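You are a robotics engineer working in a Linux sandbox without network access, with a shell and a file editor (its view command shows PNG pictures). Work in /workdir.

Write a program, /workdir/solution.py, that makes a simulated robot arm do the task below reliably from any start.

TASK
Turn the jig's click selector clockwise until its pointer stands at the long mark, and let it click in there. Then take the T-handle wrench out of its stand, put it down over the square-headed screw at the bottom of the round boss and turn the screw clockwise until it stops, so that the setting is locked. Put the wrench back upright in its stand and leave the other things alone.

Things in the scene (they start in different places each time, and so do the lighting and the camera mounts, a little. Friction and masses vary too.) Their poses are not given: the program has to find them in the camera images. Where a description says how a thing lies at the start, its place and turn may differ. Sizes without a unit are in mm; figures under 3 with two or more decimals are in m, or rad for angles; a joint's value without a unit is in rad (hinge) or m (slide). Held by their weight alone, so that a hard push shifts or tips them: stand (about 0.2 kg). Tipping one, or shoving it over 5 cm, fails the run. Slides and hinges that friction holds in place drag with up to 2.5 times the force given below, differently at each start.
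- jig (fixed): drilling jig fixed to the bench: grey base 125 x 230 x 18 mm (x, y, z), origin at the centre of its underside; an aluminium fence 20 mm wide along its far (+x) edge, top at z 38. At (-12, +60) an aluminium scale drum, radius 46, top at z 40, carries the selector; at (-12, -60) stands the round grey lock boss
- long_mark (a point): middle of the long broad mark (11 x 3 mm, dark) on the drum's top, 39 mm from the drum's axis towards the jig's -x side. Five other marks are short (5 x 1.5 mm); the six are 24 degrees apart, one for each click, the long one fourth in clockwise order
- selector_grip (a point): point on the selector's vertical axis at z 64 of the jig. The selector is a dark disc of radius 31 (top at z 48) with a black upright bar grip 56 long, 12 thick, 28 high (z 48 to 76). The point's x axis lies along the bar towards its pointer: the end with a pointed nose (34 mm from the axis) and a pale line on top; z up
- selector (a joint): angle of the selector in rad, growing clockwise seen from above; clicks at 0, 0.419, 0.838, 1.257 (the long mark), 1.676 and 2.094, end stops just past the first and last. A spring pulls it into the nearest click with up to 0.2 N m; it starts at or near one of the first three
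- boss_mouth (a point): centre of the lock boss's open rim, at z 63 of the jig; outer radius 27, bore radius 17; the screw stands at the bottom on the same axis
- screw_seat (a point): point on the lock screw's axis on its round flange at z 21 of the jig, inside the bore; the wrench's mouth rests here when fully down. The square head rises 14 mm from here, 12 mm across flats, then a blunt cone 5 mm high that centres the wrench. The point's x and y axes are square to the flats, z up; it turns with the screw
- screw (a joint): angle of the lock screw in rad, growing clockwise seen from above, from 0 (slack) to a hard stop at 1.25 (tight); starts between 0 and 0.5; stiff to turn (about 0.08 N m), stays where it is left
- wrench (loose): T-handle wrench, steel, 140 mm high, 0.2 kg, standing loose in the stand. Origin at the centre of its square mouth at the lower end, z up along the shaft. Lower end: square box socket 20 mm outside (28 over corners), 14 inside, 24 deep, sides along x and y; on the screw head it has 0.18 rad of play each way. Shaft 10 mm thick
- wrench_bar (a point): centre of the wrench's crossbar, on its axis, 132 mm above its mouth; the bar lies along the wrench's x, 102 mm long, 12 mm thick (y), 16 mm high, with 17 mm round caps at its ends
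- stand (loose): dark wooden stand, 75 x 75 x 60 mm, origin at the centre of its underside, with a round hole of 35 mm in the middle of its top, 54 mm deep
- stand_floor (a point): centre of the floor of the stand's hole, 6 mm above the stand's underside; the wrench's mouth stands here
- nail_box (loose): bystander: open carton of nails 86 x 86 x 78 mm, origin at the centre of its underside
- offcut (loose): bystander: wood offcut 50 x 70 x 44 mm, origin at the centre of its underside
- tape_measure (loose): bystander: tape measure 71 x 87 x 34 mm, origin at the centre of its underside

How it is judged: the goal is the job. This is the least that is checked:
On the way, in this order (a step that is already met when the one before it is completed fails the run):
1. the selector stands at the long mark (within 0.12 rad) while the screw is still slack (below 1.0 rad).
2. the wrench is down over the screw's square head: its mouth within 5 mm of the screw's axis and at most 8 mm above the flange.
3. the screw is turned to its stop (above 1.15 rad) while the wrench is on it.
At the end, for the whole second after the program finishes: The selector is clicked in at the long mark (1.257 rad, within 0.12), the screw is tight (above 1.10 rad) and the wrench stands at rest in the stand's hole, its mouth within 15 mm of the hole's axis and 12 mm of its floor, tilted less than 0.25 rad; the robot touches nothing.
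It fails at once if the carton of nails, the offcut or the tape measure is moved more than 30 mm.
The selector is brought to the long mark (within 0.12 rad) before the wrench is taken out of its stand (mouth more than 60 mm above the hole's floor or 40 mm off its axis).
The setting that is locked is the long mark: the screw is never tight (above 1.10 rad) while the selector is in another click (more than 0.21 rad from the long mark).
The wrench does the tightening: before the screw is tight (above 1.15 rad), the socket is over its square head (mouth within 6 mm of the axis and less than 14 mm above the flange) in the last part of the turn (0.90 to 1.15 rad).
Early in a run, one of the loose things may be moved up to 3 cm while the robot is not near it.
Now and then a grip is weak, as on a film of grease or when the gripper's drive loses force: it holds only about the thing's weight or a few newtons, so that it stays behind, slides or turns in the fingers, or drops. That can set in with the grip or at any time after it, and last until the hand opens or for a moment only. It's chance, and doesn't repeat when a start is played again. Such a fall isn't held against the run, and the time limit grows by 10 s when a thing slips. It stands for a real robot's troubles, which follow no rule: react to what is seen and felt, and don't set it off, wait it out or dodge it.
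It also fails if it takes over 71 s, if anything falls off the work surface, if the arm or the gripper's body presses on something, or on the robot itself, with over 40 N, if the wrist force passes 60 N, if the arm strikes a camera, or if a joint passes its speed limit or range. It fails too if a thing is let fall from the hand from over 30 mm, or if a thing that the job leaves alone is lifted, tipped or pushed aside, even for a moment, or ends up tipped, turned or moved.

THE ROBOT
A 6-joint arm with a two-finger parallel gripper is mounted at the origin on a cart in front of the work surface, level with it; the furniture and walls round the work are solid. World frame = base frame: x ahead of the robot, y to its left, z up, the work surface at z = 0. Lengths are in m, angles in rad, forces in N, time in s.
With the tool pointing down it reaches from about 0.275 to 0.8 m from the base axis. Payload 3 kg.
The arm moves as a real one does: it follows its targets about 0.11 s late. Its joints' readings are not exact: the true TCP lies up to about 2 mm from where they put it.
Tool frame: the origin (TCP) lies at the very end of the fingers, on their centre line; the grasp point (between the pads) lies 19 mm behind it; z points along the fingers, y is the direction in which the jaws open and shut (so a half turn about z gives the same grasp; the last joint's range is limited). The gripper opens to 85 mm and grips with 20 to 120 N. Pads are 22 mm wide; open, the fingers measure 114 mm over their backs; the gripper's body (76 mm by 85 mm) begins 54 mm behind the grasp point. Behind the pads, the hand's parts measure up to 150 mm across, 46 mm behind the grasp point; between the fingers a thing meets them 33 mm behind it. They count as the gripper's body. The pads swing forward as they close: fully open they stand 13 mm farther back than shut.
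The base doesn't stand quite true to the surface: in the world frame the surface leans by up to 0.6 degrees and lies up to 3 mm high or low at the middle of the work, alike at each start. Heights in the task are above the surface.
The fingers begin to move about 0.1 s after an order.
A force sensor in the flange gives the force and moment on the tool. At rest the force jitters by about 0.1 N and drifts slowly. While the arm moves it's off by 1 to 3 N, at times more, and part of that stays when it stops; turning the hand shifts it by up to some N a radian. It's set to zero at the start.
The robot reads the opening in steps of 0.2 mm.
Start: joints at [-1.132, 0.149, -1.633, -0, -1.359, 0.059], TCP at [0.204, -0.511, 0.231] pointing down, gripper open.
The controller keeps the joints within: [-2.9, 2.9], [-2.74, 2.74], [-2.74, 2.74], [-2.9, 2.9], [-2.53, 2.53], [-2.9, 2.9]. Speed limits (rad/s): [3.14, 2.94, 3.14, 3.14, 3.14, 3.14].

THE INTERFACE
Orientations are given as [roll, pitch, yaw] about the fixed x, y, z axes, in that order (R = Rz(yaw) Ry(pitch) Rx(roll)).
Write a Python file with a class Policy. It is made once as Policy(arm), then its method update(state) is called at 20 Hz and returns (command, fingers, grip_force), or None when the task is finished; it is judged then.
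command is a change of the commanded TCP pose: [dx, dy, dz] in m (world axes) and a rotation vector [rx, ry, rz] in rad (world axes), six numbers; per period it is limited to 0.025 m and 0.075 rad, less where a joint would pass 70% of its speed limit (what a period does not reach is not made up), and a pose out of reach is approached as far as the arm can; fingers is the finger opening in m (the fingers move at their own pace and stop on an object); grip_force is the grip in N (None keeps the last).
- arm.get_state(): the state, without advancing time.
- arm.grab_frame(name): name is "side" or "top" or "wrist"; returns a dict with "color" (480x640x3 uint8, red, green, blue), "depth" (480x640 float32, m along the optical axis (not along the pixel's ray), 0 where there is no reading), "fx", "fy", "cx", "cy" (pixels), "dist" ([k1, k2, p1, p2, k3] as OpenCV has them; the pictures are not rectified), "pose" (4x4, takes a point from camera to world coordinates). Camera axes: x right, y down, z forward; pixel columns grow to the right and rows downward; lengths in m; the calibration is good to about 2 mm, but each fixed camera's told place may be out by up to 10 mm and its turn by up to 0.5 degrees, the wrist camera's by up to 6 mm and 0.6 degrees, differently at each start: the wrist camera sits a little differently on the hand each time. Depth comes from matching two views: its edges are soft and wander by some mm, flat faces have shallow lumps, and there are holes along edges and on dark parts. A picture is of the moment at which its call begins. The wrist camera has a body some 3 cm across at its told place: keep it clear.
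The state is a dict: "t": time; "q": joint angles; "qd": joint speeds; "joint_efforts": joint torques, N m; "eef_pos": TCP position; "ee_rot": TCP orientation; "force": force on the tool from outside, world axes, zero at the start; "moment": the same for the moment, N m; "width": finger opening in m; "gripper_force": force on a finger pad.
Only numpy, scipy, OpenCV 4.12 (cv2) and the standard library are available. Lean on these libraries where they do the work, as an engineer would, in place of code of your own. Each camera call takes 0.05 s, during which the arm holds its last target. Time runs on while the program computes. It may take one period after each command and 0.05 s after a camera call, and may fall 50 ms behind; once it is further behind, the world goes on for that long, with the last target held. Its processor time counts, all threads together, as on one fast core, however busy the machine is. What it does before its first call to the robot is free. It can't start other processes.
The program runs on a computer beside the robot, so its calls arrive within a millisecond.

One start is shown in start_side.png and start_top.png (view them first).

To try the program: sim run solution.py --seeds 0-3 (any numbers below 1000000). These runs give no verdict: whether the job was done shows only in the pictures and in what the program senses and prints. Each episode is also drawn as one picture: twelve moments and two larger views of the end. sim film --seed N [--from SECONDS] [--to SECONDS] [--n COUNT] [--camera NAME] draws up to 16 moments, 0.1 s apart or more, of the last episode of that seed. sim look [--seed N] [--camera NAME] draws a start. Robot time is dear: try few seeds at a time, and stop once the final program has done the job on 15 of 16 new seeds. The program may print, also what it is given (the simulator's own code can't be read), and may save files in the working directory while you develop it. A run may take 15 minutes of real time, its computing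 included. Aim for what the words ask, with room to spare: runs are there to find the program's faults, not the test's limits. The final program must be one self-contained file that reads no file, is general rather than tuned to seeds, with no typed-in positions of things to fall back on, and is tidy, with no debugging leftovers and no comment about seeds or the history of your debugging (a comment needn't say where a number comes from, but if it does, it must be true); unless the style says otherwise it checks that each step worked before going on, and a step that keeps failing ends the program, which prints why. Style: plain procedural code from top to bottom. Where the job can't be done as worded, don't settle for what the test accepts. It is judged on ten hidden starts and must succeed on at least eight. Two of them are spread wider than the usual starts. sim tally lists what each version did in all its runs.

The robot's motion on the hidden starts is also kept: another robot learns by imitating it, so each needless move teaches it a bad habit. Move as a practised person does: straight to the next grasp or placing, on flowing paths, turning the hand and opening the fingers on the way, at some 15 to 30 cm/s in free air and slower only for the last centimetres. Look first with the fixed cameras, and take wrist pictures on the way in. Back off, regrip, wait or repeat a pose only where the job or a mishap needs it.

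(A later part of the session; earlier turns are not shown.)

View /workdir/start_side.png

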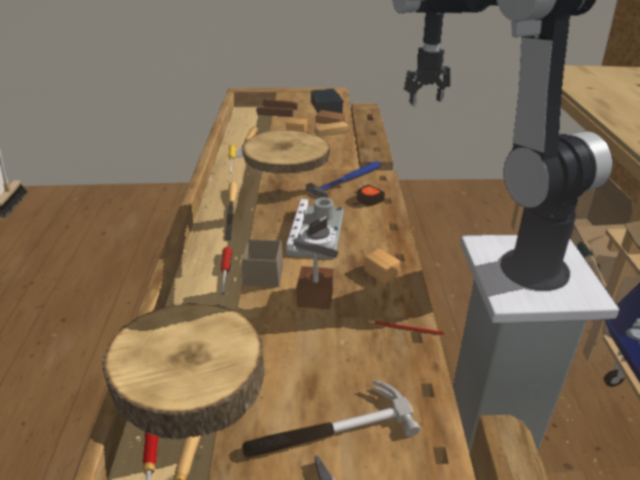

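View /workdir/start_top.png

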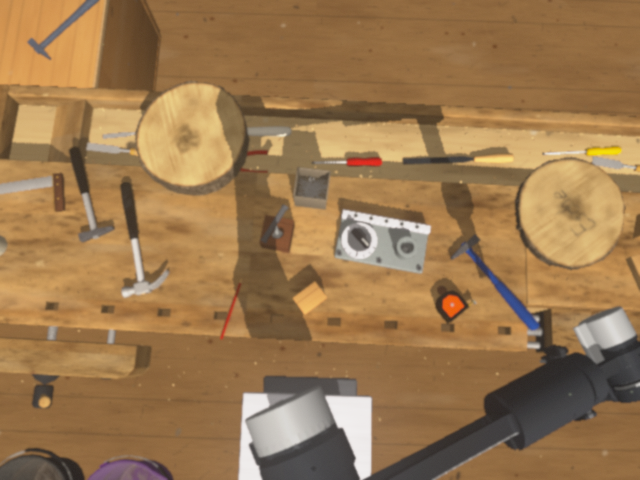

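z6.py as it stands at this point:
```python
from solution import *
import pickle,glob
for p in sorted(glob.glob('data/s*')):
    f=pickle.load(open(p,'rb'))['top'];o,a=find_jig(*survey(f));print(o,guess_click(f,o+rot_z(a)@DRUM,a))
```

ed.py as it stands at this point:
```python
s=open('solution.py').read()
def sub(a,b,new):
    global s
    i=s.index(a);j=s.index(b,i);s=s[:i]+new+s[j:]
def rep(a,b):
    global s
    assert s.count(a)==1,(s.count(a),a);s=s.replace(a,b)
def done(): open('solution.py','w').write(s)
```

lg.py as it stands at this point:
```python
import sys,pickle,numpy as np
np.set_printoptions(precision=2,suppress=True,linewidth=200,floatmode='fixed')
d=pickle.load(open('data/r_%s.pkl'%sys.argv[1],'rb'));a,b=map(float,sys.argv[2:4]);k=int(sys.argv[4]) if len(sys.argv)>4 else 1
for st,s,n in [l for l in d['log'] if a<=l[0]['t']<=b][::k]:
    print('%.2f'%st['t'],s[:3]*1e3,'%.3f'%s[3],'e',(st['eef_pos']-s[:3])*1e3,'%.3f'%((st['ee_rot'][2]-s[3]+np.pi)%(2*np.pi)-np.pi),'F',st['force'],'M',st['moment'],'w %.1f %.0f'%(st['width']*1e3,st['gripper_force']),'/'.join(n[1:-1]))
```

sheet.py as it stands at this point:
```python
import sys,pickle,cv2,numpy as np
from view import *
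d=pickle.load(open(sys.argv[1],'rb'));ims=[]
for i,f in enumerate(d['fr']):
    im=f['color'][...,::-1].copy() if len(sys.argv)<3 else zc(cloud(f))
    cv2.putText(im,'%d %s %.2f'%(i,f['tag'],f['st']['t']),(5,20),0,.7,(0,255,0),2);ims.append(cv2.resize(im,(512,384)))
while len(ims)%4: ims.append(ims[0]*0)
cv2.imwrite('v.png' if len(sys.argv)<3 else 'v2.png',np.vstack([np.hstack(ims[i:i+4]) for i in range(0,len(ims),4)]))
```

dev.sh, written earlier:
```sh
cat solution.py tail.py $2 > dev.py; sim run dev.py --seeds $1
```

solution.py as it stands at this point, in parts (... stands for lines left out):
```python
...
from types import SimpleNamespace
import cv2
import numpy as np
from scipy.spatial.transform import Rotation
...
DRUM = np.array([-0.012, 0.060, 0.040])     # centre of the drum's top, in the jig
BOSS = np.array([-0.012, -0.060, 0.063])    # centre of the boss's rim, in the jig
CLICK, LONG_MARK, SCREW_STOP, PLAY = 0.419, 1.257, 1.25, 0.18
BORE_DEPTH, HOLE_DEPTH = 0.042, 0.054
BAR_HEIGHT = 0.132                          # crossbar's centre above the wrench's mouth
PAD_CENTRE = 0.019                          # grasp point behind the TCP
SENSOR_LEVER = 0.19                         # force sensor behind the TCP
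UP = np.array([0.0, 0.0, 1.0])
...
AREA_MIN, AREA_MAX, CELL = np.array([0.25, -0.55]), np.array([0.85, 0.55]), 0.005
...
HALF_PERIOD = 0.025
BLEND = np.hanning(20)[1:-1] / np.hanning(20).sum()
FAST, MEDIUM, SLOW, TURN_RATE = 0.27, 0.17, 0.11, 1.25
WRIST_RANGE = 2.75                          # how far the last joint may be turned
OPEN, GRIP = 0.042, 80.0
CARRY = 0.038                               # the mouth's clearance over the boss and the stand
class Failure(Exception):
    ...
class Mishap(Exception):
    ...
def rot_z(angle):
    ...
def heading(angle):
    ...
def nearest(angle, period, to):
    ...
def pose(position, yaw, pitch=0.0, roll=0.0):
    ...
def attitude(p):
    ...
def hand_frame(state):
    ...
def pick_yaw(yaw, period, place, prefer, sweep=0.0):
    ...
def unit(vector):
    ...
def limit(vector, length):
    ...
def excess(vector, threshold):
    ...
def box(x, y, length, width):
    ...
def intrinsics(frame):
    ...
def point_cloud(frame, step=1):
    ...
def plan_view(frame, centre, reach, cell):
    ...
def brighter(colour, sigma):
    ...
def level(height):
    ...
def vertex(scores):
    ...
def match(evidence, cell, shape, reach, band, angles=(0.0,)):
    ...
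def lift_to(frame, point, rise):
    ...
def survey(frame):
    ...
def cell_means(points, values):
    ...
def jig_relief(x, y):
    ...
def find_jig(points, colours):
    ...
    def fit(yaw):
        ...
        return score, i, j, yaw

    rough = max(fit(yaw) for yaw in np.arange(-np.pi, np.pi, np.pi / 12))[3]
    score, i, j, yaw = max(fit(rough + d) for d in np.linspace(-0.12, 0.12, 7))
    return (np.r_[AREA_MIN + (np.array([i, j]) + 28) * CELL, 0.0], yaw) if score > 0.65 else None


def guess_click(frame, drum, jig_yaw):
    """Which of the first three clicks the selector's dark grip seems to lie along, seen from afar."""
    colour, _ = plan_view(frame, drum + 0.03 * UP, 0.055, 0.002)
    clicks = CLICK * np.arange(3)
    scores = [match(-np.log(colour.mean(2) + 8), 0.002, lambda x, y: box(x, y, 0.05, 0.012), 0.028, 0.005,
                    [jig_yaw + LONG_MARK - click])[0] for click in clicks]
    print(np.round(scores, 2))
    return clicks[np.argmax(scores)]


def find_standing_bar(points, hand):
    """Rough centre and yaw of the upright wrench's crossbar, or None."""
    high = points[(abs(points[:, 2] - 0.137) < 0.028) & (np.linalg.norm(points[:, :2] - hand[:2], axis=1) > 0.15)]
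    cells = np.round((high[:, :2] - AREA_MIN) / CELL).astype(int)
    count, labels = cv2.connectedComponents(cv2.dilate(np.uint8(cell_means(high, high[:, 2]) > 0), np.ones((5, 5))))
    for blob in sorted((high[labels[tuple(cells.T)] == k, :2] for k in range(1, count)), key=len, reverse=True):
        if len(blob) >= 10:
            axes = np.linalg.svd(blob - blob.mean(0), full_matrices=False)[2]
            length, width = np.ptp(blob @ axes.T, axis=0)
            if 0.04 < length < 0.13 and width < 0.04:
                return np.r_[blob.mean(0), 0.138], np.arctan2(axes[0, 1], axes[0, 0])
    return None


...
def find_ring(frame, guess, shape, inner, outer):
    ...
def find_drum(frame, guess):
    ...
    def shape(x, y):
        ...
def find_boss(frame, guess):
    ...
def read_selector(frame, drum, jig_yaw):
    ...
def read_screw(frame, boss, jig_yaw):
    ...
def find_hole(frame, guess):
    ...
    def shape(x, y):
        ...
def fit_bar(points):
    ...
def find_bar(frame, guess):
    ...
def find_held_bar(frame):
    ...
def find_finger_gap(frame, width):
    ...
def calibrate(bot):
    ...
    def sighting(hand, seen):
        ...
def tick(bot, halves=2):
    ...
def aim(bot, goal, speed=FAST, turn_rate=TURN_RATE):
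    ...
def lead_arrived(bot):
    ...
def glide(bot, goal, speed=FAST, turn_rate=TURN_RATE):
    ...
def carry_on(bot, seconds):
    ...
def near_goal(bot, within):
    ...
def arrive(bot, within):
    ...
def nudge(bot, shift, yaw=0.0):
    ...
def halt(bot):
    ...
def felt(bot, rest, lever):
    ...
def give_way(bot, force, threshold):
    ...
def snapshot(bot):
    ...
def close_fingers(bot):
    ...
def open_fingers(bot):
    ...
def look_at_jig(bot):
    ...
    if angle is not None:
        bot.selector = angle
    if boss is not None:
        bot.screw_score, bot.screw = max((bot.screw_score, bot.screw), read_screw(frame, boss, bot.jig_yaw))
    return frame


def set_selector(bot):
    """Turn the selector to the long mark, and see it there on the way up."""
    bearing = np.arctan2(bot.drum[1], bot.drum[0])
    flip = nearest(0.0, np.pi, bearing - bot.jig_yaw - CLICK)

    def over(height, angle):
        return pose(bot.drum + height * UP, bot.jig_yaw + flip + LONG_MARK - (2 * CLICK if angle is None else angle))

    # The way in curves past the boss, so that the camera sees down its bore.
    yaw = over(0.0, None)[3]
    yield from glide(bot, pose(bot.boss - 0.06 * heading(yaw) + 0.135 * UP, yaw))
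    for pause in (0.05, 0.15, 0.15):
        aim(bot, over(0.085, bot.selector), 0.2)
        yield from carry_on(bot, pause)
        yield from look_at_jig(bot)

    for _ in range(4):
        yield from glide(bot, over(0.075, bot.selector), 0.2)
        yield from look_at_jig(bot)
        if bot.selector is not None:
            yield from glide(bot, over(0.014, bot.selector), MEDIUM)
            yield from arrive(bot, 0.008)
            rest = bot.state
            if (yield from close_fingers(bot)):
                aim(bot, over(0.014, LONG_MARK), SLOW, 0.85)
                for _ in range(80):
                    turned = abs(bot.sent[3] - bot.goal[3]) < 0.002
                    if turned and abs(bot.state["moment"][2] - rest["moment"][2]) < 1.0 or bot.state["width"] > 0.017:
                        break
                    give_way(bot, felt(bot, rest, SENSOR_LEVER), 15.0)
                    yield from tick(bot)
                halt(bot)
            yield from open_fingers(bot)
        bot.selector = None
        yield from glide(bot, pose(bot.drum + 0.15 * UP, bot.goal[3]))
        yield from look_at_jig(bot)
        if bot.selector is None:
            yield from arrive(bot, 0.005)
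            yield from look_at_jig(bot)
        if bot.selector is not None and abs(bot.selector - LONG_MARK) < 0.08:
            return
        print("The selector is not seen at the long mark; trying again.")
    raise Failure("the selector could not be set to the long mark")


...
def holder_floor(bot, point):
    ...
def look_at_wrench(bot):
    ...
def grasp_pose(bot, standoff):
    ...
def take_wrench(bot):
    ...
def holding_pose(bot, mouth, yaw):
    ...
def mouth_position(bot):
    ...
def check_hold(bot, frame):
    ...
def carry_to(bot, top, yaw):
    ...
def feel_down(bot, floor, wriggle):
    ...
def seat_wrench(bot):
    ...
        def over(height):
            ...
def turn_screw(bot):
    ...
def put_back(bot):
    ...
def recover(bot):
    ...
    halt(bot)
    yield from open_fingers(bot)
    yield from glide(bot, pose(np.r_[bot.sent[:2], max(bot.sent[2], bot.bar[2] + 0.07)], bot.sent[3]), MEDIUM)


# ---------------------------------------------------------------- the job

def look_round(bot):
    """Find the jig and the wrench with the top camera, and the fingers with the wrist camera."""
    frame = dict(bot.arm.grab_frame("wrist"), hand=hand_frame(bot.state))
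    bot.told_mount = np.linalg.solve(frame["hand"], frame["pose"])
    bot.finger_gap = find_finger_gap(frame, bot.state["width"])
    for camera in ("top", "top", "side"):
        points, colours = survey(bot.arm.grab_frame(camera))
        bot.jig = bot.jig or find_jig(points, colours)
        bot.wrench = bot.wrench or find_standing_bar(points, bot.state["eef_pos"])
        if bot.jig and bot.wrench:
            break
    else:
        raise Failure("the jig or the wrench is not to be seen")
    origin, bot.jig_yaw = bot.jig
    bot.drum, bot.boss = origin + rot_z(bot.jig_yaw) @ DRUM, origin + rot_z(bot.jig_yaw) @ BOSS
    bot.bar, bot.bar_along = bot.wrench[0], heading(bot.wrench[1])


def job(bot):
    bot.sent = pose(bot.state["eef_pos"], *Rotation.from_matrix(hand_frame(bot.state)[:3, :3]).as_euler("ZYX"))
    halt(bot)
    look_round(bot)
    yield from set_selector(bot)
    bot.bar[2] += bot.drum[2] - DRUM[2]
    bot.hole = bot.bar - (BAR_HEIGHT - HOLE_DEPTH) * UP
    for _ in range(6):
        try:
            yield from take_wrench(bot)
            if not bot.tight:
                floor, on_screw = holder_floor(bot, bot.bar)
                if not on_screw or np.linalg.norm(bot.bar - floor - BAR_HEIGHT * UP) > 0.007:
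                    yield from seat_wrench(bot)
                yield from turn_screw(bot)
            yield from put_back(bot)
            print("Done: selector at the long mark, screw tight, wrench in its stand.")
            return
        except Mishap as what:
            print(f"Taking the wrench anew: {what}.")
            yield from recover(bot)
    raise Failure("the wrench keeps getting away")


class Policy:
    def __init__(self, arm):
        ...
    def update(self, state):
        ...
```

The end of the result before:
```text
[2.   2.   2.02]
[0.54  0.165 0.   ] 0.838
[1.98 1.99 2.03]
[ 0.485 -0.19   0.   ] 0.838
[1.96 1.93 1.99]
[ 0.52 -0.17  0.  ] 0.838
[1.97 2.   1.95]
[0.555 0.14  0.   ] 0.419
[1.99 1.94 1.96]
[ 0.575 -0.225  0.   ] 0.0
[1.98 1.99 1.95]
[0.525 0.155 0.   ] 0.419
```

```bash
cd /workdir; cat > z6.py <<'E'
from solution import *
import pickle,glob
ims=[]
F=[pickle.load(open(p,'rb'))['top'] for p in sorted(glob.glob('data/s*'))]+[pickle.load(open('data/r_1193.pkl','rb'))['fr'][1]]
for f in F:
    o,a=find_jig(*survey(f));d=o+rot_z(a)@DRUM
    col,h=plan_view(f,d+.03*UP,.055,.002);L=np.log(col.mean(2)+8);out=[]
    mid=L[17:-17,17:-17]
    for E in (-brighter(col,4), np.clip((np.percentile(mid,25)-L)/.3,-1,1), np.nan_to_num(np.clip((h-np.nanpercentile(h[17:-17,17:-17],70))/.005,-1,1))):
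        out.append(np.round([match(E,.002,lambda x,y:box(x,y,.05,.014),.028,.004,[a+LONG_MARK-c])[0] for c in CLICK*np.arange(3)],2))
    print(o,*out);ims.append(cv2.resize(np.uint8(col[...,::-1]),(250,250),interpolation=cv2.INTER_CUBIC))
cv2.imwrite('v.png',np.hstack(ims))
E
python3 z6.py
```

View /workdir/v.png

```text
[0.54  0.165 0.   ] [0.46 0.46 0.39] [0.45 0.44 0.36] [0.61 0.56 0.32]
[ 0.485 -0.19   0.   ] [0.38 0.44 0.46] [0.36 0.41 0.44] [0.4  0.73 0.5 ]
[ 0.52 -0.17  0.  ] [0.34 0.29 0.45] [0.38 0.42 0.65] [0.37 0.56 0.69]
[0.555 0.14  0.   ] [0.43 0.56 0.36] [0.4  0.52 0.47] [0.35 0.62 0.58]
[ 0.575 -0.225  0.   ] [0.4  0.37 0.43] [0.38 0.4  0.55] [0.36 0.39 0.6 ]
[0.525 0.155 0.   ] [0.42 0.54 0.36] [0.37 0.53 0.49] [0.3  0.44 0.67]
[ 0.485 -0.195  0.   ] [0.37 0.44 0.46] [0.37 0.42 0.46] [0.4  0.72 0.44]
```

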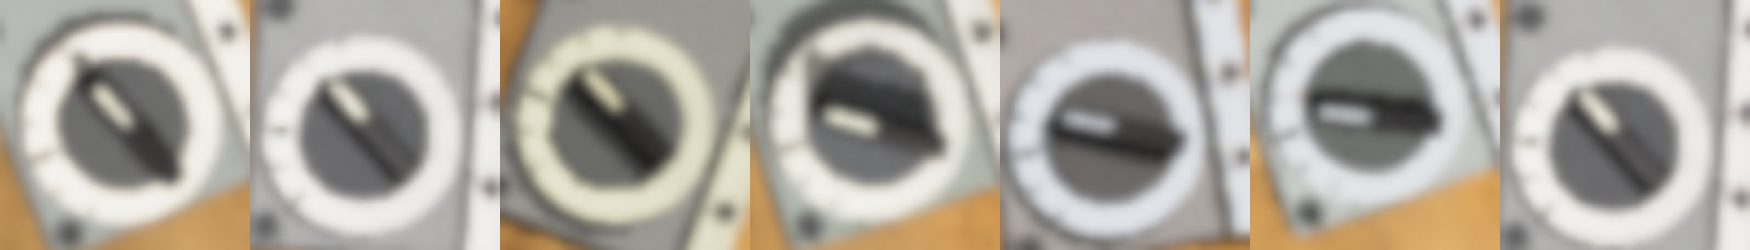

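```bash
cd /workdir; cat > e4.py <<'E'
from ed import *
sub("def guess_click(","def find_standing_bar",'''def guess_click(frame, drum, jig_yaw):
    """Which of the first three clicks the selector seems to be in, from its grip's relief and pale line."""
    colour, height = plan_view(frame, drum + 0.036 * UP, 0.054, 0.0015)
    raised = np.nan_to_num(np.clip((height - np.nanpercentile(height[22:-22, 22:-22], 70)) / 0.005, -1, 1))
    pale = brighter(colour, 3)

    def score(click):
        yaw = [jig_yaw + np.pi + LONG_MARK - click]
        return (match(raised, 0.0015, lambda x, y: box(x, y, 0.056, 0.014), 0.028, 0.004, yaw)[0]
                + match(pale, 0.0015, lambda x, y: box(x - 0.017, y, 0.022, 0.005), 0.032, 0.0025, yaw)[0])

    print([round(score(c), 2) for c in CLICK * np.arange(3)])
    return max(CLICK * np.arange(3), key=score)


''')
done()
E
python3 e4.py; cat > z6.py <<'E'
from solution import *
import pickle,glob
for p in sorted(glob.glob('data/s*')):
    f=pickle.load(open(p,'rb'))['top'];o,a=find_jig(*survey(f));print(o,guess_click(f,o+rot_z(a)@DRUM,a))
E
python3 z6.py
cat > e5.py <<'E'
from ed import *
rep("    print([round(score(c), 2) for c in CLICK * np.arange(3)])\n","")
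rep("        points, colours = survey(bot.arm.grab_frame(camera))\n","        frame = bot.arm.grab_frame(camera)\n        points, colours = survey(frame)\n")
rep("heading(bot.wrench[1])\n","heading(bot.wrench[1])\n    return guess_click(frame, bot.drum, bot.jig_yaw)\n")
rep("    look_round(bot)\n    yield from set_selector(bot)","    click = look_round(bot)\n    print('   click', click)\n    yield from set_selector(bot, click)")
rep("def set_selector(bot):","def set_selector(bot, click):")
rep("(2 * CLICK if angle is None else angle)","(click if angle is None else angle)")
done()
E
python3 e5.py; sh dev.sh 4-9 | grep -vE "ring|calib|drawn"
```

```text
[1.03, 0.87, 0.65]
[0.54  0.165 0.   ] 0.0
[0.73, 1.15, 0.83]
[ 0.485 -0.19   0.   ] 0.419
[0.69, 0.92, 1.08]
[ 0.52 -0.17  0.  ] 0.838
[0.64, 0.93, 0.9]
[0.555 0.14  0.   ] 0.419
[0.72, 0.79, 1.1]
[ 0.575 -0.225  0.   ] 0.838
[0.59, 0.78, 1.17]
[0.525 0.155 0.   ] 0.838
seed 4: ran (19.96 s, 0.11 s of it while the program computed)
  peaks (forces smoothed over 0.04 s; joint_speed as a share of its limit): {'wrist_N': 29.32, 'joint_speed': 0.37}
  printed:
     0.00    click 0.838
     2.76    screw 0.76 0.494
     3.01    screw 0.73 0.480
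     3.26    selector 0.84 0.850
     3.26    screw 0.76 0.491
     3.61    selector 0.88 0.833
     6.36    selector 0.86 1.263
     7.61    bar [ 0.5777 -0.0736  0.1369] [ 0.495 -0.869 -0.011] 0.0992
     7.61    hole score 0.65 yaw 1.180 [ 0.577  -0.0734  0.0589]
     7.96    bar [ 0.5774 -0.0742  0.1372] [ 0.506 -0.863 -0.006] 0.0987
     7.96    hole score 0.65 yaw 1.186 [ 0.5772 -0.0737  0.0592]
     9.41    held [0.0003 0.0002 0.018 ] -0.003
    10.36    held [ 0.0003 -0.0001  0.0177] -0.004
    12.56    down [ 0.0002 -0.0004  0.0011] [0.  0.  0.7] caught 0
    12.61    held [ 0.0004 -0.0003  0.018 ] 0.005
    14.46    stop at 1.4941987998423334
    15.11    held [ 0.0003 -0.0001  0.0179] -0.001
    16.06    held [ 0.0004 -0.0004  0.0179] -0.003
    16.06    hole score 0.79 yaw 1.171 [ 0.5762 -0.0733  0.0589]
    17.66    down [ 0.0005 -0.0005  0.0012] [-0.1  0.   5.3] caught 0
    18.61    bar [ 0.5769 -0.0746  0.1371] [ 0.288 -0.958 -0.01 ] 0.1005
    18.61    hole score 0.69 yaw 1.183 [ 0.5761 -0.0738  0.0591]
    18.61 Done: selector at the long mark, screw tight, wrench in its stand.
    /workdir/data/r_9723.pkl
seed 5: ran (20.03 s, 0.08 s of it while the program computed)
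  peaks (forces smoothed over 0.04 s; joint_speed as a share of its limit): {'wrist_N': 23.27, 'joint_speed': 0.5}
  printed:
     0.00    click 0.838
     1.68    screw 0.76 0.453
     1.93    screw 0.60 0.455
     2.18    selector 0.85 0.883
     2.18    screw 0.62 0.477
     2.53    selector 0.85 0.847
     5.18    selector 0.88 1.251
     6.38    bar [0.5425 0.0944 0.1409] [ 0.357 -0.934  0.   ] 0.1006
     6.38    hole score 0.70 yaw 1.021 [0.542  0.095  0.0635]
     6.73    bar [0.5422 0.0949 0.141 ] [ 0.38  -0.925  0.005] 0.0995
     6.73    hole score 0.68 yaw 1.043 [0.5419 0.095  0.0633]
     8.18    held [-0.0003  0.0003  0.0181] 0.018
     9.83    screw 0.63 0.475
     9.83    held [-0.0006  0.0005  0.018 ] 0.009
    11.88    down [ 0.001  -0.0007  0.0011] [-0.1 -0.2  0. ] caught 0
    11.93    held [-0.0004 -0.0002  0.018 ] 0.009
    13.93    stop at 1.5362988980212744
    14.58    held [-0.0006  0.0003  0.0183] -0.000
    16.23    held [-0.0003  0.0001  0.018 ] 0.005
    16.23    hole score 0.43 yaw 1.038 [0.5434 0.0927 0.0633]
    17.68    down [0.0003 0.     0.001 ] [ 0.  -0.1 -0.6] caught 0
    18.68    bar [0.5417 0.0952 0.141 ] [ 0.784 -0.621 -0.013] 0.0994
    18.68    hole score 0.67 yaw 1.015 [0.543  0.0952 0.0632]
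    18.68 Done: selector at the long mark, screw tight, wrench in its stand.
    /workdir/data/r_9000.pkl
seed 6: ran (19.46 s, 0.11 s of it while the program computed)
  peaks (forces smoothed over 0.04 s; joint_speed as a share of its limit): {'wrist_N': 24.66, 'joint_speed': 0.3}
  printed:
     0.00    click 0.838
     2.26    screw 0.78 0.430
     2.51    screw 0.75 0.434
     2.76    selector 0.85 0.849
     2.76    screw 0.80 0.415
     3.11    selector 0.88 0.855
     5.86    selector 0.86 1.261
     7.21    bar [ 0.5263 -0.1825  0.1451] [ 0.038 -0.999 -0.001] 0.1001
     7.21    hole score 0.69 yaw 1.366 [ 0.5259 -0.1811  0.0666]
     7.56    bar [ 0.5269 -0.1826  0.1453] [ 0.062 -0.998 -0.016] 0.1001
     7.56    hole score 0.71 yaw 1.357 [ 0.5259 -0.1824  0.0669]
     9.01    held [ 0.0002 -0.0002  0.019 ] -0.000
    10.06    held [0.0003 0.0003 0.0192] -0.004
    12.26    down [-0.     -0.0002  0.0012] [-0.4  0.2  0.5] caught 0
    12.31    held [0.0004 0.0001 0.0191] -0.006
    14.16    stop at 1.4735502699757803
    14.81    held [ 0.0004 -0.0002  0.0191] -0.000
    15.61    held [0.0002 0.     0.0189] -0.005
    15.61    hole score 0.81 yaw 1.371 [ 0.5255 -0.1814  0.0665]
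    17.11    down [ 0.0002 -0.001   0.0015] [-0.1 -0.1  3.2] caught 0
    18.11    bar [ 0.5263 -0.1857  0.1457] [ 0.035 -0.999 -0.029] 0.0995
    18.11    hole score 0.69 yaw 1.375 [ 0.5259 -0.1822  0.067 ]
    18.11 Done: selector at the long mark, screw tight, wrench in its stand.
    /workdir/data/r_1750.pkl
seed 7: ran (20.69 s, 0.09 s of it while the program computed)
  peaks (forces smoothed over 0.04 s; joint_speed as a share of its limit): {'wrist_N': 40.71, 'joint_speed': 0.3}
  printed:
     0.00    click 0.419
     1.74    screw 0.73 0.249
     1.99    screw 0.72 0.253
     2.24    screw 0.71 0.229
     2.64    selector 0.83 0.420
     5.84    selector 0.83 1.252
     6.94    bar [0.5436 0.1109 0.1425] [ 0.863 -0.506 -0.016] 0.1016
     6.94    hole score 0.66 yaw 0.390 [0.5432 0.1112 0.0643]
     7.29    bar [0.5439 0.112  0.1429] [ 0.863 -0.505 -0.015] 0.1022
     7.29    hole score 0.69 yaw 0.391 [0.543  0.1116 0.0642]
     8.74    held [ 0.001  -0.      0.0188] 0.003
    10.29    screw 0.65 0.260
    10.29    held [ 0.0011 -0.0003  0.0188] -0.005
    12.44    down [ 0.0002 -0.0005  0.0011] [-0.  -0.   0.6] caught 0
    12.49    held [0.0012 0.0001 0.0189] 0.009
    14.59    stop at 1.4768856978236207
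    15.24    held [ 0.001  -0.0004  0.0188] 0.004
    16.79    held [ 0.0009 -0.0001  0.019 ] 0.005
    16.79    hole score 0.45 yaw 0.410 [0.5424 0.11   0.064 ]
    18.34    down [ 0.0004 -0.0001  0.0014] [-0.  -0.3  5.6] caught 0
    19.34    bar [0.5458 0.1099 0.1428] [ 0.787 -0.617 -0.016] 0.1011
    19.34    hole score 0.67 yaw 0.382 [0.5426 0.1114 0.0643]
    19.34 Done: selector at the long mark, screw tight, wrench in its stand.
    /workdir/data/r_2235.pkl
seed 8: ran (24.23 s, 0.08 s of it while the program computed)
  peaks (forces smoothed over 0.04 s; joint_speed as a share of its limit): {'wrist_N': 36.12, 'joint_speed': 0.28}
  printed:
     0.00    click 0.0
     3.13    screw 0.71 0.392
     3.38    screw 0.65 0.397
     3.83    selector 0.86 0.015
     7.48    selector 0.86 1.276
     9.73    bar [ 0.4952 -0.2647  0.1429] [ 0.361 -0.932 -0.012] 0.0998
     9.73    hole score 0.69 yaw 1.397 [ 0.4945 -0.2639  0.0644]
    10.08    bar [ 0.4945 -0.2647  0.143 ] [ 0.364 -0.931 -0.018] 0.1022
    10.08    hole score 0.68 yaw 1.425 [ 0.4943 -0.2647  0.0647]
    11.53    held [0.001  0.0003 0.019 ] -0.003
    13.43    held [ 0.0011 -0.0002  0.019 ] 0.003
    15.88    down [-0.0007 -0.0003  0.0011] [-0.2  0.   1. ] caught 3
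    15.93    held [0.001  0.0001 0.0191] 0.004
    17.78    stop at 1.4497821915353282
    18.43    held [0.0012 0.     0.0189] 0.007
    20.33    held [0.0011 0.0004 0.0188] -0.010
    20.33    hole score 0.80 yaw 1.409 [ 0.4943 -0.2639  0.0644]
    21.88    down [ 0.0001 -0.0011  0.0014] [-0.2  0.   4.8] caught 0
    22.88    bar [ 0.4956 -0.2664  0.1433] [ 0.377 -0.926  0.002] 0.101
    22.88    hole score 0.71 yaw 1.408 [ 0.4945 -0.2648  0.0649]
    22.88 Done: selector at the long mark, screw tight, wrench in its stand.
    /workdir/data/r_967.pkl
seed 9: ran (20.43 s, 0.08 s of it while the program computed)
  peaks (forces smoothed over 0.04 s; joint_speed as a share of its limit): {'wrist_N': 30.55, 'joint_speed': 0.46}
  printed:
     0.00    click 0.838
     1.78    screw 0.62 0.458
     2.03    screw 0.66 0.475
     2.28    selector 0.91 0.827
     2.28    screw 0.72 0.487
     2.58    selector 0.91 0.858
     5.33    selector 0.88 1.252
     6.73    bar [0.5317 0.1606 0.1464] [ 0.668 -0.744 -0.006] 0.0997
     6.73    hole score 0.71 yaw 0.491 [0.5306 0.1608 0.0685]
     7.08    bar [0.5316 0.1611 0.1461] [ 0.67  -0.742 -0.006] 0.1003
     7.08    hole score 0.70 yaw 0.500 [0.531  0.1608 0.0686]
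     8.53    held [-0.      0.0002  0.0181] -0.006
    10.28    screw 0.58 0.469
    10.28    held [-0.0002 -0.0002  0.0183] 0.011
    12.33    down [ 0.0007 -0.0006  0.0011] [ 0.2 -0.1  0.6] caught 1
    12.38    held [-0.0008 -0.0002  0.0185] 0.001
    14.23    stop at 1.490170137559971
    14.88    held [-0.0009 -0.0001  0.0187] -0.014
    16.63    held [-0.0009 -0.0001  0.0188] 0.020
    16.63    hole score 0.50 yaw 0.507 [0.5292 0.1603 0.0693]
    18.08    down [0.0003 0.0001 0.0011] [0.  0.  0.6] caught 0
    19.08    bar [0.5316 0.1609 0.1465] [ 0.746 -0.665 -0.016] 0.101
    19.08    hole score 0.69 yaw 0.493 [0.5301 0.1617 0.0688]
    19.08 Done: selector at the long mark, screw tight, wrench in its stand.
    /workdir/data/r_7759.pkl
6 run
```

```bash
cd /workdir; cat > st.py <<'E'
import sys,pickle,numpy as np,glob,itertools
for p in (['data/r_%s.pkl'%a for a in sys.argv[1:]] or sorted(glob.glob('data/r_*'))):
    L=pickle.load(open(p,'rb'))['log'];o=p[5:]
    for k,g in itertools.groupby(L,lambda l:l[2][1] if len(l[2])>1 else ''):
        g=list(g);F=[np.linalg.norm(l[0]['force']) for l in g];i=int(np.argmax(F));gf=[l[0]['gripper_force'] for l in g if l[0]['width']<.0125]
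        o+=' | %s %.0f@%.1f g%.0f'%(k[:4],F[i],g[i][0]['t'],min(gf+[99]))
    print(o)
E
python3 st.py; python3 lg.py 2235 3.2 5.4 2; python3 sheet.py data/r_9000.pkl
```

View /workdir/v.png

```text
r_1193.pkl | set_ 34@3.7 g79 | take 3@6.2 g99 | seat 14@8.6 g81 | turn 26@15.7 g78 | put_ 27@15.7 g78 |  1@20.4 g99
r_1750.pkl | set_ 28@4.2 g84 | take 5@6.1 g99 | seat 16@8.6 g80 | turn 5@14.3 g80 | put_ 8@14.4 g80 |  1@18.1 g99
r_2235.pkl | set_ 43@5.1 g84 | take 4@6.3 g99 | seat 13@8.3 g79 | turn 4@14.6 g79 | put_ 7@14.8 g79 |  2@19.3 g99
r_2498.pkl | set_ 26@4.1 g80 | take 6@5.5 g99 | seat 13@8.5 g80 | turn 10@14.3 g81 | put_ 19@20.5 g79 |  2@21.3 g99
r_4108.pkl | set_ 23@4.6 g82 | take 3@6.5 g99 | seat 15@8.8 g79 | turn 20@14.8 g78 | put_ 28@17.6 g78 |  1@18.6 g99
r_4135.pkl | set_ 31@5.2 g80 | take 9@8.9 g99 | seat 16@10.3 g79 | turn 34@16.4 g78 | put_ 34@16.4 g78 |  5@20.1 g99
r_7759.pkl | set_ 30@4.7 g82 | take 3@5.5 g99 | seat 14@8.1 g81 | turn 5@13.6 g81 | put_ 8@14.9 g80 |  1@19.1 g99
r_9000.pkl | set_ 24@4.3 g84 | take 4@5.5 g99 | seat 12@7.7 g78 | turn 5@13.7 g78 | put_ 12@14.5 g78 |  1@18.7 g99
r_967.pkl | set_ 36@6.5 g85 | take 7@7.9 g99 | seat 14@11.1 g80 | turn 6@17.5 g79 | put_ 9@18.0 g79 |  1@22.9 g99
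r_9723.pkl | set_ 30@4.7 g83 | take 3@7.0 g99 | seat 12@9.0 g78 | turn 7@14.6 g78 | put_ 10@14.7 g78 |  0@18.6 g99
3.24 [ 491.45 -108.70   59.89] 0.624 e [ 1.12 -0.36 13.90] -0.003 F [-2.86  0.05  0.05] M [0.03 0.07 0.04] w 42.0 0 set_selector/arrive
3.34 [ 491.32 -108.70   58.47] 0.624 e [-0.10 -0.16  4.88] -0.002 F [-2.96  0.05 -0.50] M [0.02 0.08 0.05] w 42.0 0 set_selector/close_fingers
3.44 [ 491.31 -108.70   58.44] 0.624 e [-0.37 -0.11  0.90] -0.001 F [-3.25  0.82  0.17] M [0.01 0.07 0.05] w 42.0 0 set_selector/close_fingers
3.54 [ 491.31 -108.70   58.44] 0.624 e [ 0.06 -0.18  0.60] -0.000 F [-3.20  0.12  0.65] M [0.01 0.08 0.04] w 28.6 0 set_selector/close_fingers
3.64 [ 491.31 -108.70   58.44] 0.624 e [ 0.20 -0.20  0.60] 0.000 F [-3.67  0.56  0.35] M [-0.04  0.04  0.04] w 13.8 0 set_selector/close_fingers
3.74 [ 491.28 -108.76   58.44] 0.621 e [ 0.73 -0.57  0.85] 0.003 F [-10.46 -17.36  25.24] M [-2.89  1.61 -0.07] w 10.2 84 set_selector
3.84 [ 491.24 -108.84   58.44] 0.599 e [ 0.77 -0.49  0.85] 0.025 F [ -9.93 -17.10  25.17] M [-2.76  1.58 -0.02] w 10.2 84 set_selector
3.94 [ 491.19 -108.93   58.44] 0.544 e [ 0.82 -0.41  0.85] 0.069 F [ -9.97 -16.94  26.18] M [-2.74  1.63  0.28] w 10.2 84 set_selector
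4.04 [ 491.14 -109.01   58.44] 0.465 e [ 0.85 -0.31  0.85] 0.111 F [ -9.85 -15.38  25.54] M [-2.66  1.74  0.86] w 10.2 85 set_selector
4.14 [ 491.11 -109.05   58.44] 0.380 e [ 0.87 -0.24  0.84] 0.132 F [-12.00 -14.73  27.12] M [-2.40  1.81  1.45] w 10.2 88 set_selector
4.24 [ 491.11 -109.05   58.44] 0.295 e [ 0.86 -0.20  0.85] 0.139 F [-12.83 -12.31  28.91] M [-1.99  2.01  1.80] w 10.2 92 set_selector
4.34 [ 491.11 -109.05   58.44] 0.210 e [ 0.83 -0.15  0.84] 0.141 F [-13.92  -8.46  30.30] M [-1.50  2.25  1.93] w 10.2 95 set_selector
4.44 [ 491.11 -109.05   58.44] 0.125 e [ 0.80 -0.09  0.84] 0.141 F [-13.59  -4.97  31.80] M [-0.92  2.47  1.86] w 10.2 95 set_selector
4.54 [ 491.11 -109.05   58.44] 0.040 e [ 0.78 -0.03  0.84] 0.141 F [-16.22  -1.63  34.34] M [-0.32  2.67  1.86] w 10.2 94 set_selector
4.64 [ 491.11 -109.05   58.44] -0.045 e [0.77 0.03 0.83] 0.141 F [-16.93   2.25  34.91] M [0.26 2.82 1.95] w 10.2 96 set_selector
4.74 [ 491.09 -109.05   58.44] -0.126 e [0.78 0.08 0.83] 0.137 F [-17.33   4.38  36.08] M [0.77 2.94 2.05] w 10.2 98 set_selector
4.84 [ 491.06 -109.03   58.44] -0.184 e [0.80 0.13 0.83] 0.113 F [-15.30   7.84  35.95] M [1.32 2.64 2.00] w 10.2 98 set_selector
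4.94 [ 491.03 -109.01   58.44] -0.209 e [0.81 0.17 0.83] 0.069 F [-14.25  10.44  35.16] M [1.90 2.45 1.69] w 10.2 92 set_selector
5.04 [ 490.92 -108.90   58.44] -0.213 e [0.93 0.12 0.82] 0.030 F [-13.27  13.82  35.88] M [2.57 2.44 1.07] w 10.2 87 set_selector
5.14 [ 490.92 -108.90   58.44] -0.213 e [0.92 0.15 0.82] 0.011 F [-13.59  16.30  36.83] M [2.99 2.50 0.45] w 10.2 86 set_selector/open_fingers
5.24 [ 490.92 -108.90   58.55] -0.213 e [ 0.79 -0.05  0.39] 0.005 F [-2.23 -0.17  0.62] M [-0.05  0.06  0.01] w 16.2 0 set_selector/glide
5.34 [ 490.93 -108.89   61.65] -0.213 e [ 0.21  0.09 -3.13] 0.003 F [-1.62  0.88  0.32] M [0.05 0.03 0.02] w 31.1 0 set_selector/glide
```

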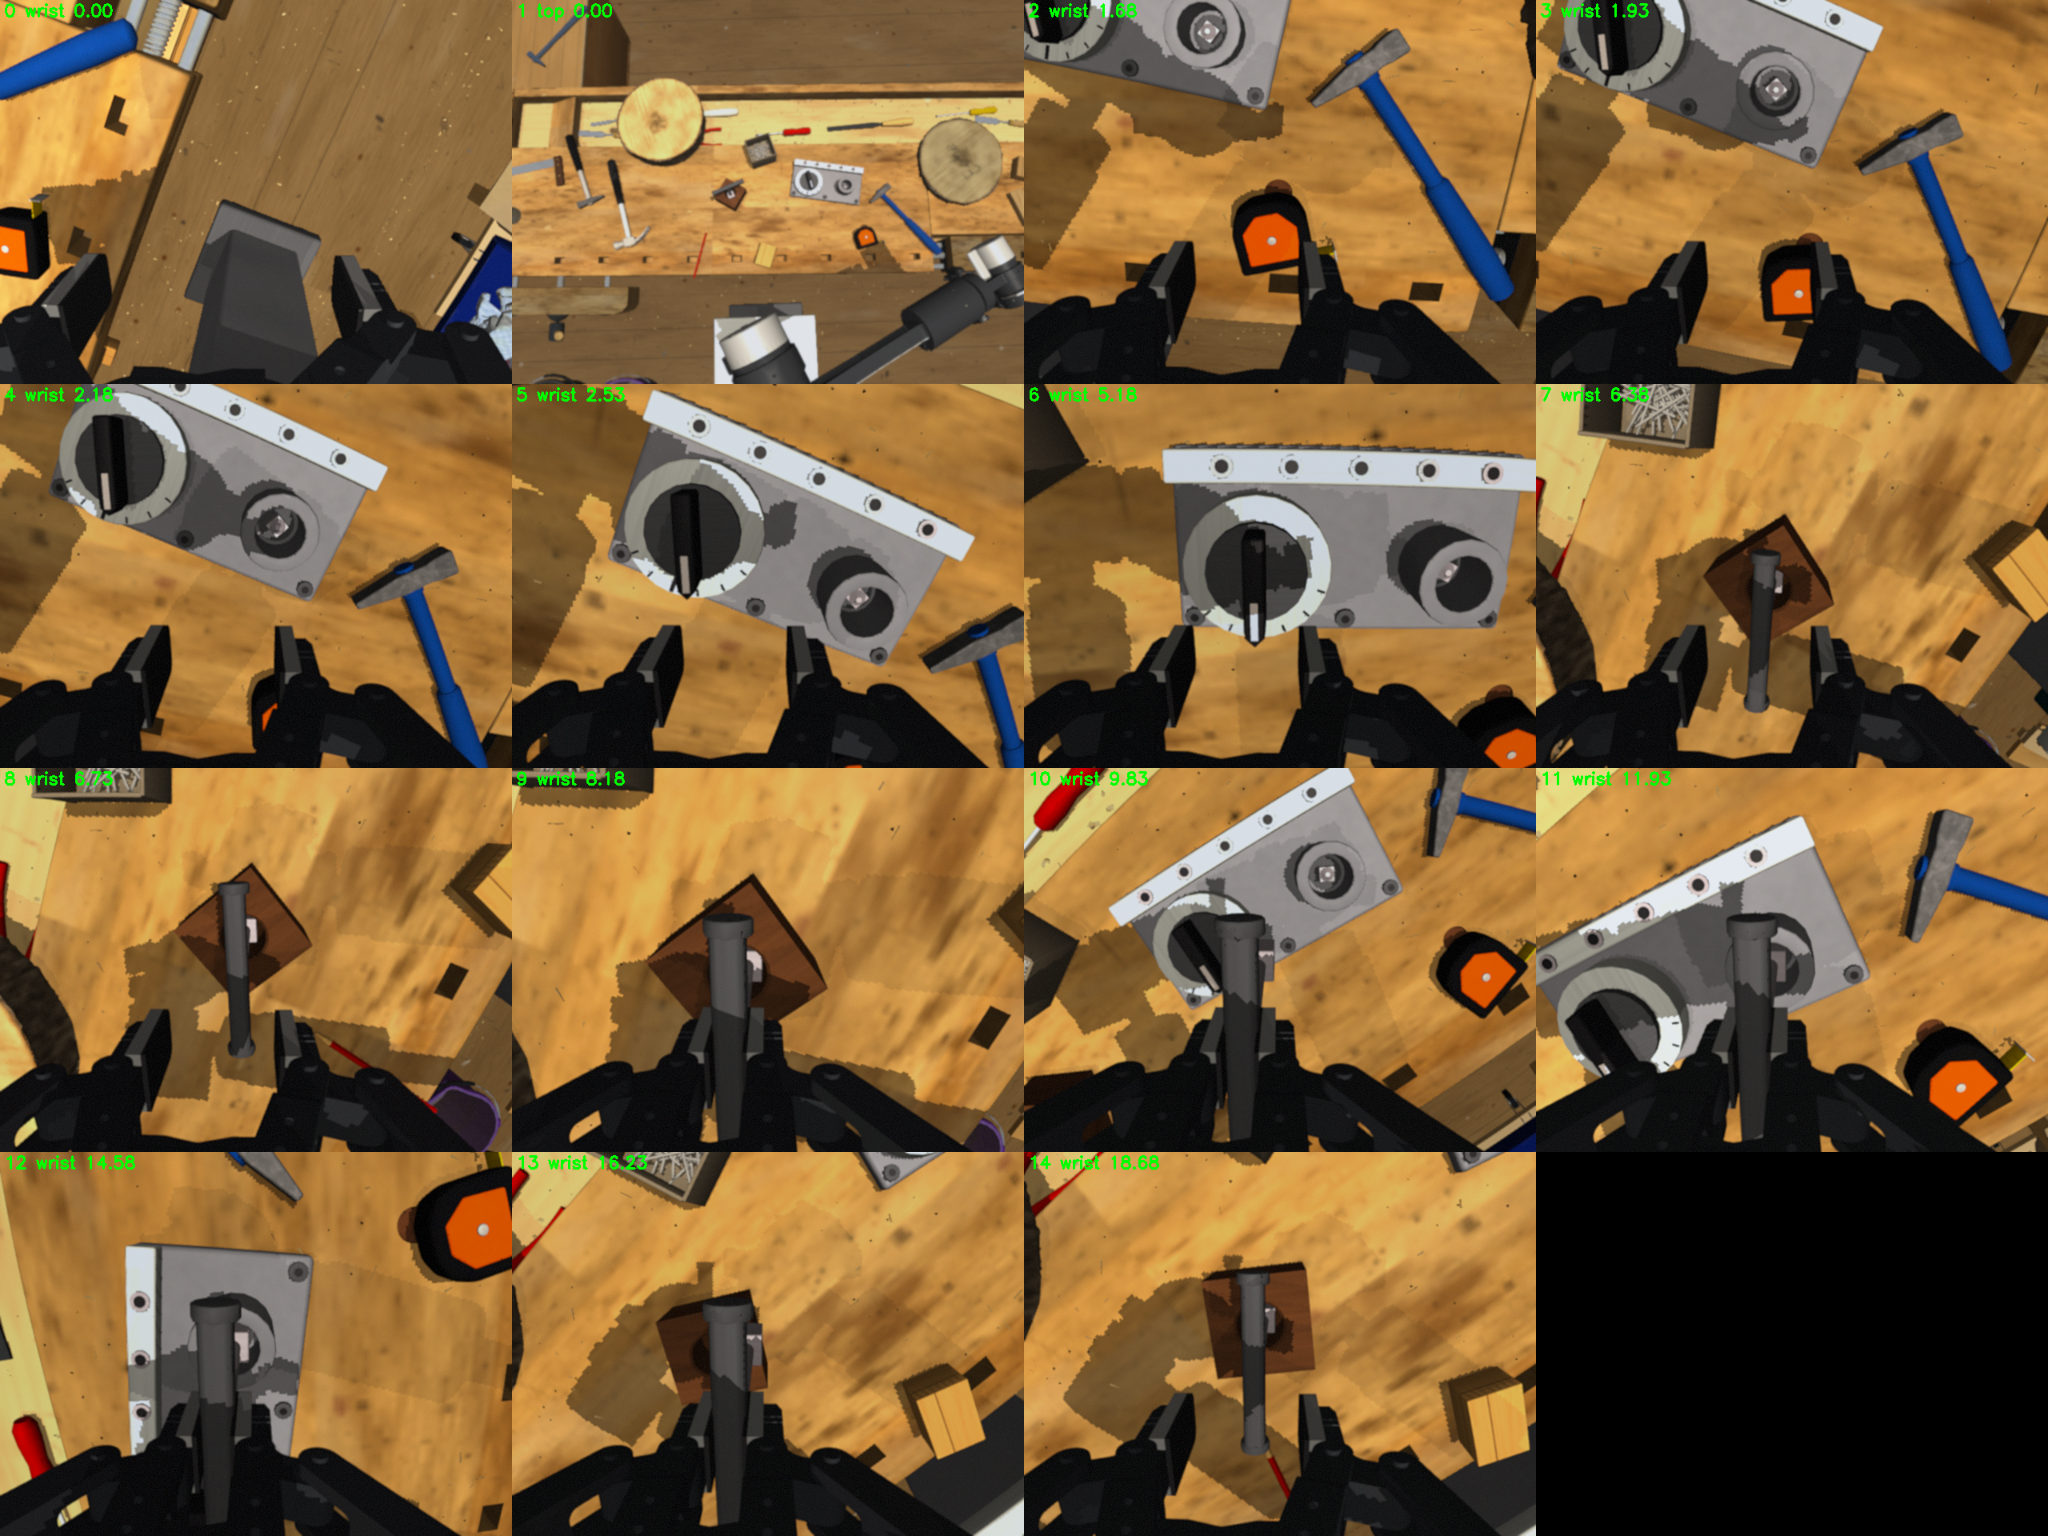

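```bash
cd /workdir; cat > z7.py <<'E'
from solution import *
import pickle,glob
for p in sorted(glob.glob('data/r_*')):
    d=pickle.load(open(p,'rb'));h0=hand_frame(d['log'][0][0]);told=np.linalg.solve(h0,d['fr'][0]['pose'])
    sh,tu=d['fr'][-1]['cal'];m=told.copy();m[:3,:3]=Rotation.from_rotvec(tu).as_matrix()@m[:3,:3];m[:3,3]+=sh
    f=dict(d['fr'][0],pose=np.eye(4)[[1,2,0,3]]@m);tips=[]
    for side in(-1,1):
        col,_=plan_view(f,np.array([side*.0466,.019,.011]),.016,.00025);c=col[:,60:69].mean(1);ch=(c[:,0]-c[:,2])/(c.sum(1)+20)
        g=np.convolve(ch,[-1,-1,-1,0,1,1,1],'valid');k=np.argmax(g);tips.append((round(19+(k+3-64)*.25,1),round(float(g[k]),2)))
    f=dict(d['fr'][4]);f['pose']=f['pose']@np.linalg.inv(told)@m;P,_=point_cloud(f,4);P=P[abs(P[:,2]-.005)<.008];A=np.c_[P[:,:2]-[.5,0],np.ones(len(P))]
    w=np.linalg.lstsq(A,P[:,2],rcond=None)[0];k=abs(A@w-P[:,2])<.0015
    print(p,(sh*1e3).round(1),(tu*1e3).round(1),tips,(np.linalg.lstsq(A[k],P[k,2],rcond=None)[0]*1e3).round(1))
E
python3 z7.py
cat > touch.py <<'E'
def job(bot):
    bot.sent = pose(bot.state["eef_pos"], *Rotation.from_matrix(hand_frame(bot.state)[:3, :3]).as_euler("ZYX"))
    halt(bot); click=look_round(bot); calibrate(bot); bot.fingers=0.01
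    P=bot.drum+rot_z(bot.jig_yaw)@[-.085,-.06,0]
    yield from glide(bot, pose(np.r_[P[:2],.2],0)); yield from glide(bot, pose(np.r_[P[:2],.1],0)); yield from arrive(bot,.001)
    f=yield from snapshot(bot);Q,_=point_cloud(f);print('cam bench',np.median(Q[np.hypot(*(Q[:,:2]-P[:2]-[.01,0]).T)<.015,2]))
    yield from glide(bot, pose(np.r_[P[:2],.014],0),.1); yield from arrive(bot,.001); r=bot.state
    while bot.state['force'][2]-r['force'][2]<3: nudge(bot,-.0004*UP); yield from tick(bot)
    print('touch',bot.state['eef_pos'],bot.state['width']); yield from glide(bot,bot.goal+pose(.03*UP,0))
E
mkdir -p old; cp data/r_* old/; sh dev.sh 0 touch.py; cp old/r_4135.pkl data/
```

```text
data/r_1193.pkl [-1.1  1.2  0.1] [-2.7 -2.2 -0.5] [(np.float64(21.0), 0.54), (np.float64(21.2), 0.56)] [-10.4   6.5   9.1]
data/r_1750.pkl [-0.3  2.6 -0. ] [-1.5  0.9 -2.7] [(np.float64(23.5), 0.52), (np.float64(23.5), 0.69)] [-14.9   4.8   7.6]
data/r_2235.pkl [-0.5 -1.  -0.1] [-0.3 -3.8 -3.2] [(np.float64(19.8), 0.53), (np.float64(15.2), 0.43)] [-10.6   1.7   4. ]
data/r_2498.pkl [ 2.  -3.   0.1] [-2.5 -0.9 -1.5] [(np.float64(19.5), 0.56), (np.float64(19.5), 0.65)] [-10.5   4.    5.3]
data/r_4108.pkl [4.1 1.3 1.6] [4.7 1.6 1. ] [(np.float64(20.8), 0.57), (np.float64(20.0), 0.59)] [-12.9   3.5   5.7]
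data/r_4135.pkl [ 2.6  3.2 -0.1] [-7.4 -1.6 -4.2] [(np.float64(20.5), 0.52), (np.float64(20.2), 0.57)] [-12.1   4.6   5.7]
data/r_7759.pkl [-0.2  2.6  0.2] [5.1 9.4 0.3] [(np.float64(22.8), 0.45), (np.float64(23.0), 0.56)] [-13.5   5.7   9.6]
data/r_9000.pkl [-4.2  2.  -0. ] [2.7 0.2 3.7] [(np.float64(16.0), 0.44), (np.float64(15.5), 0.56)] [-10.2   6.1   4.7]
data/r_967.pkl [ 1.1 -2.   0.1] [8.7 1.8 4.6] [(np.float64(20.5), 0.43), (np.float64(20.8), 0.65)] [-14.5   1.7   5.6]
data/r_9723.pkl [-1.6  0.6 -0.1] [-0.5 -3.1 -5.3] [(np.float64(13.5), 0.46), (np.float64(13.8), 0.64)] [-11.3   5.5  -0. ]
seed 0: ran (8.3 s, 0.1 s of it while the program computed)
  peaks (forces smoothed over 0.04 s; joint_speed as a share of its limit): {'wrist_N': 18.18, 'joint_speed': 0.24}
  printed:
     0.00    calib [2.5, 2.7, -0.0, 0.8, -0.7, -0.6, 552.5, 229.9, 40.0, 505.4, 119.5, 63.0] res 0.2
     4.15 cam bench 0.14013226356306346
     6.85 touch [0.45072631 0.20768288 0.00413027] 0.010043999999999999
    /workdir/data/r_4135.pkl
seed 0 drawn, picture: /workdir/pics/film_22_0.png
1 run
```

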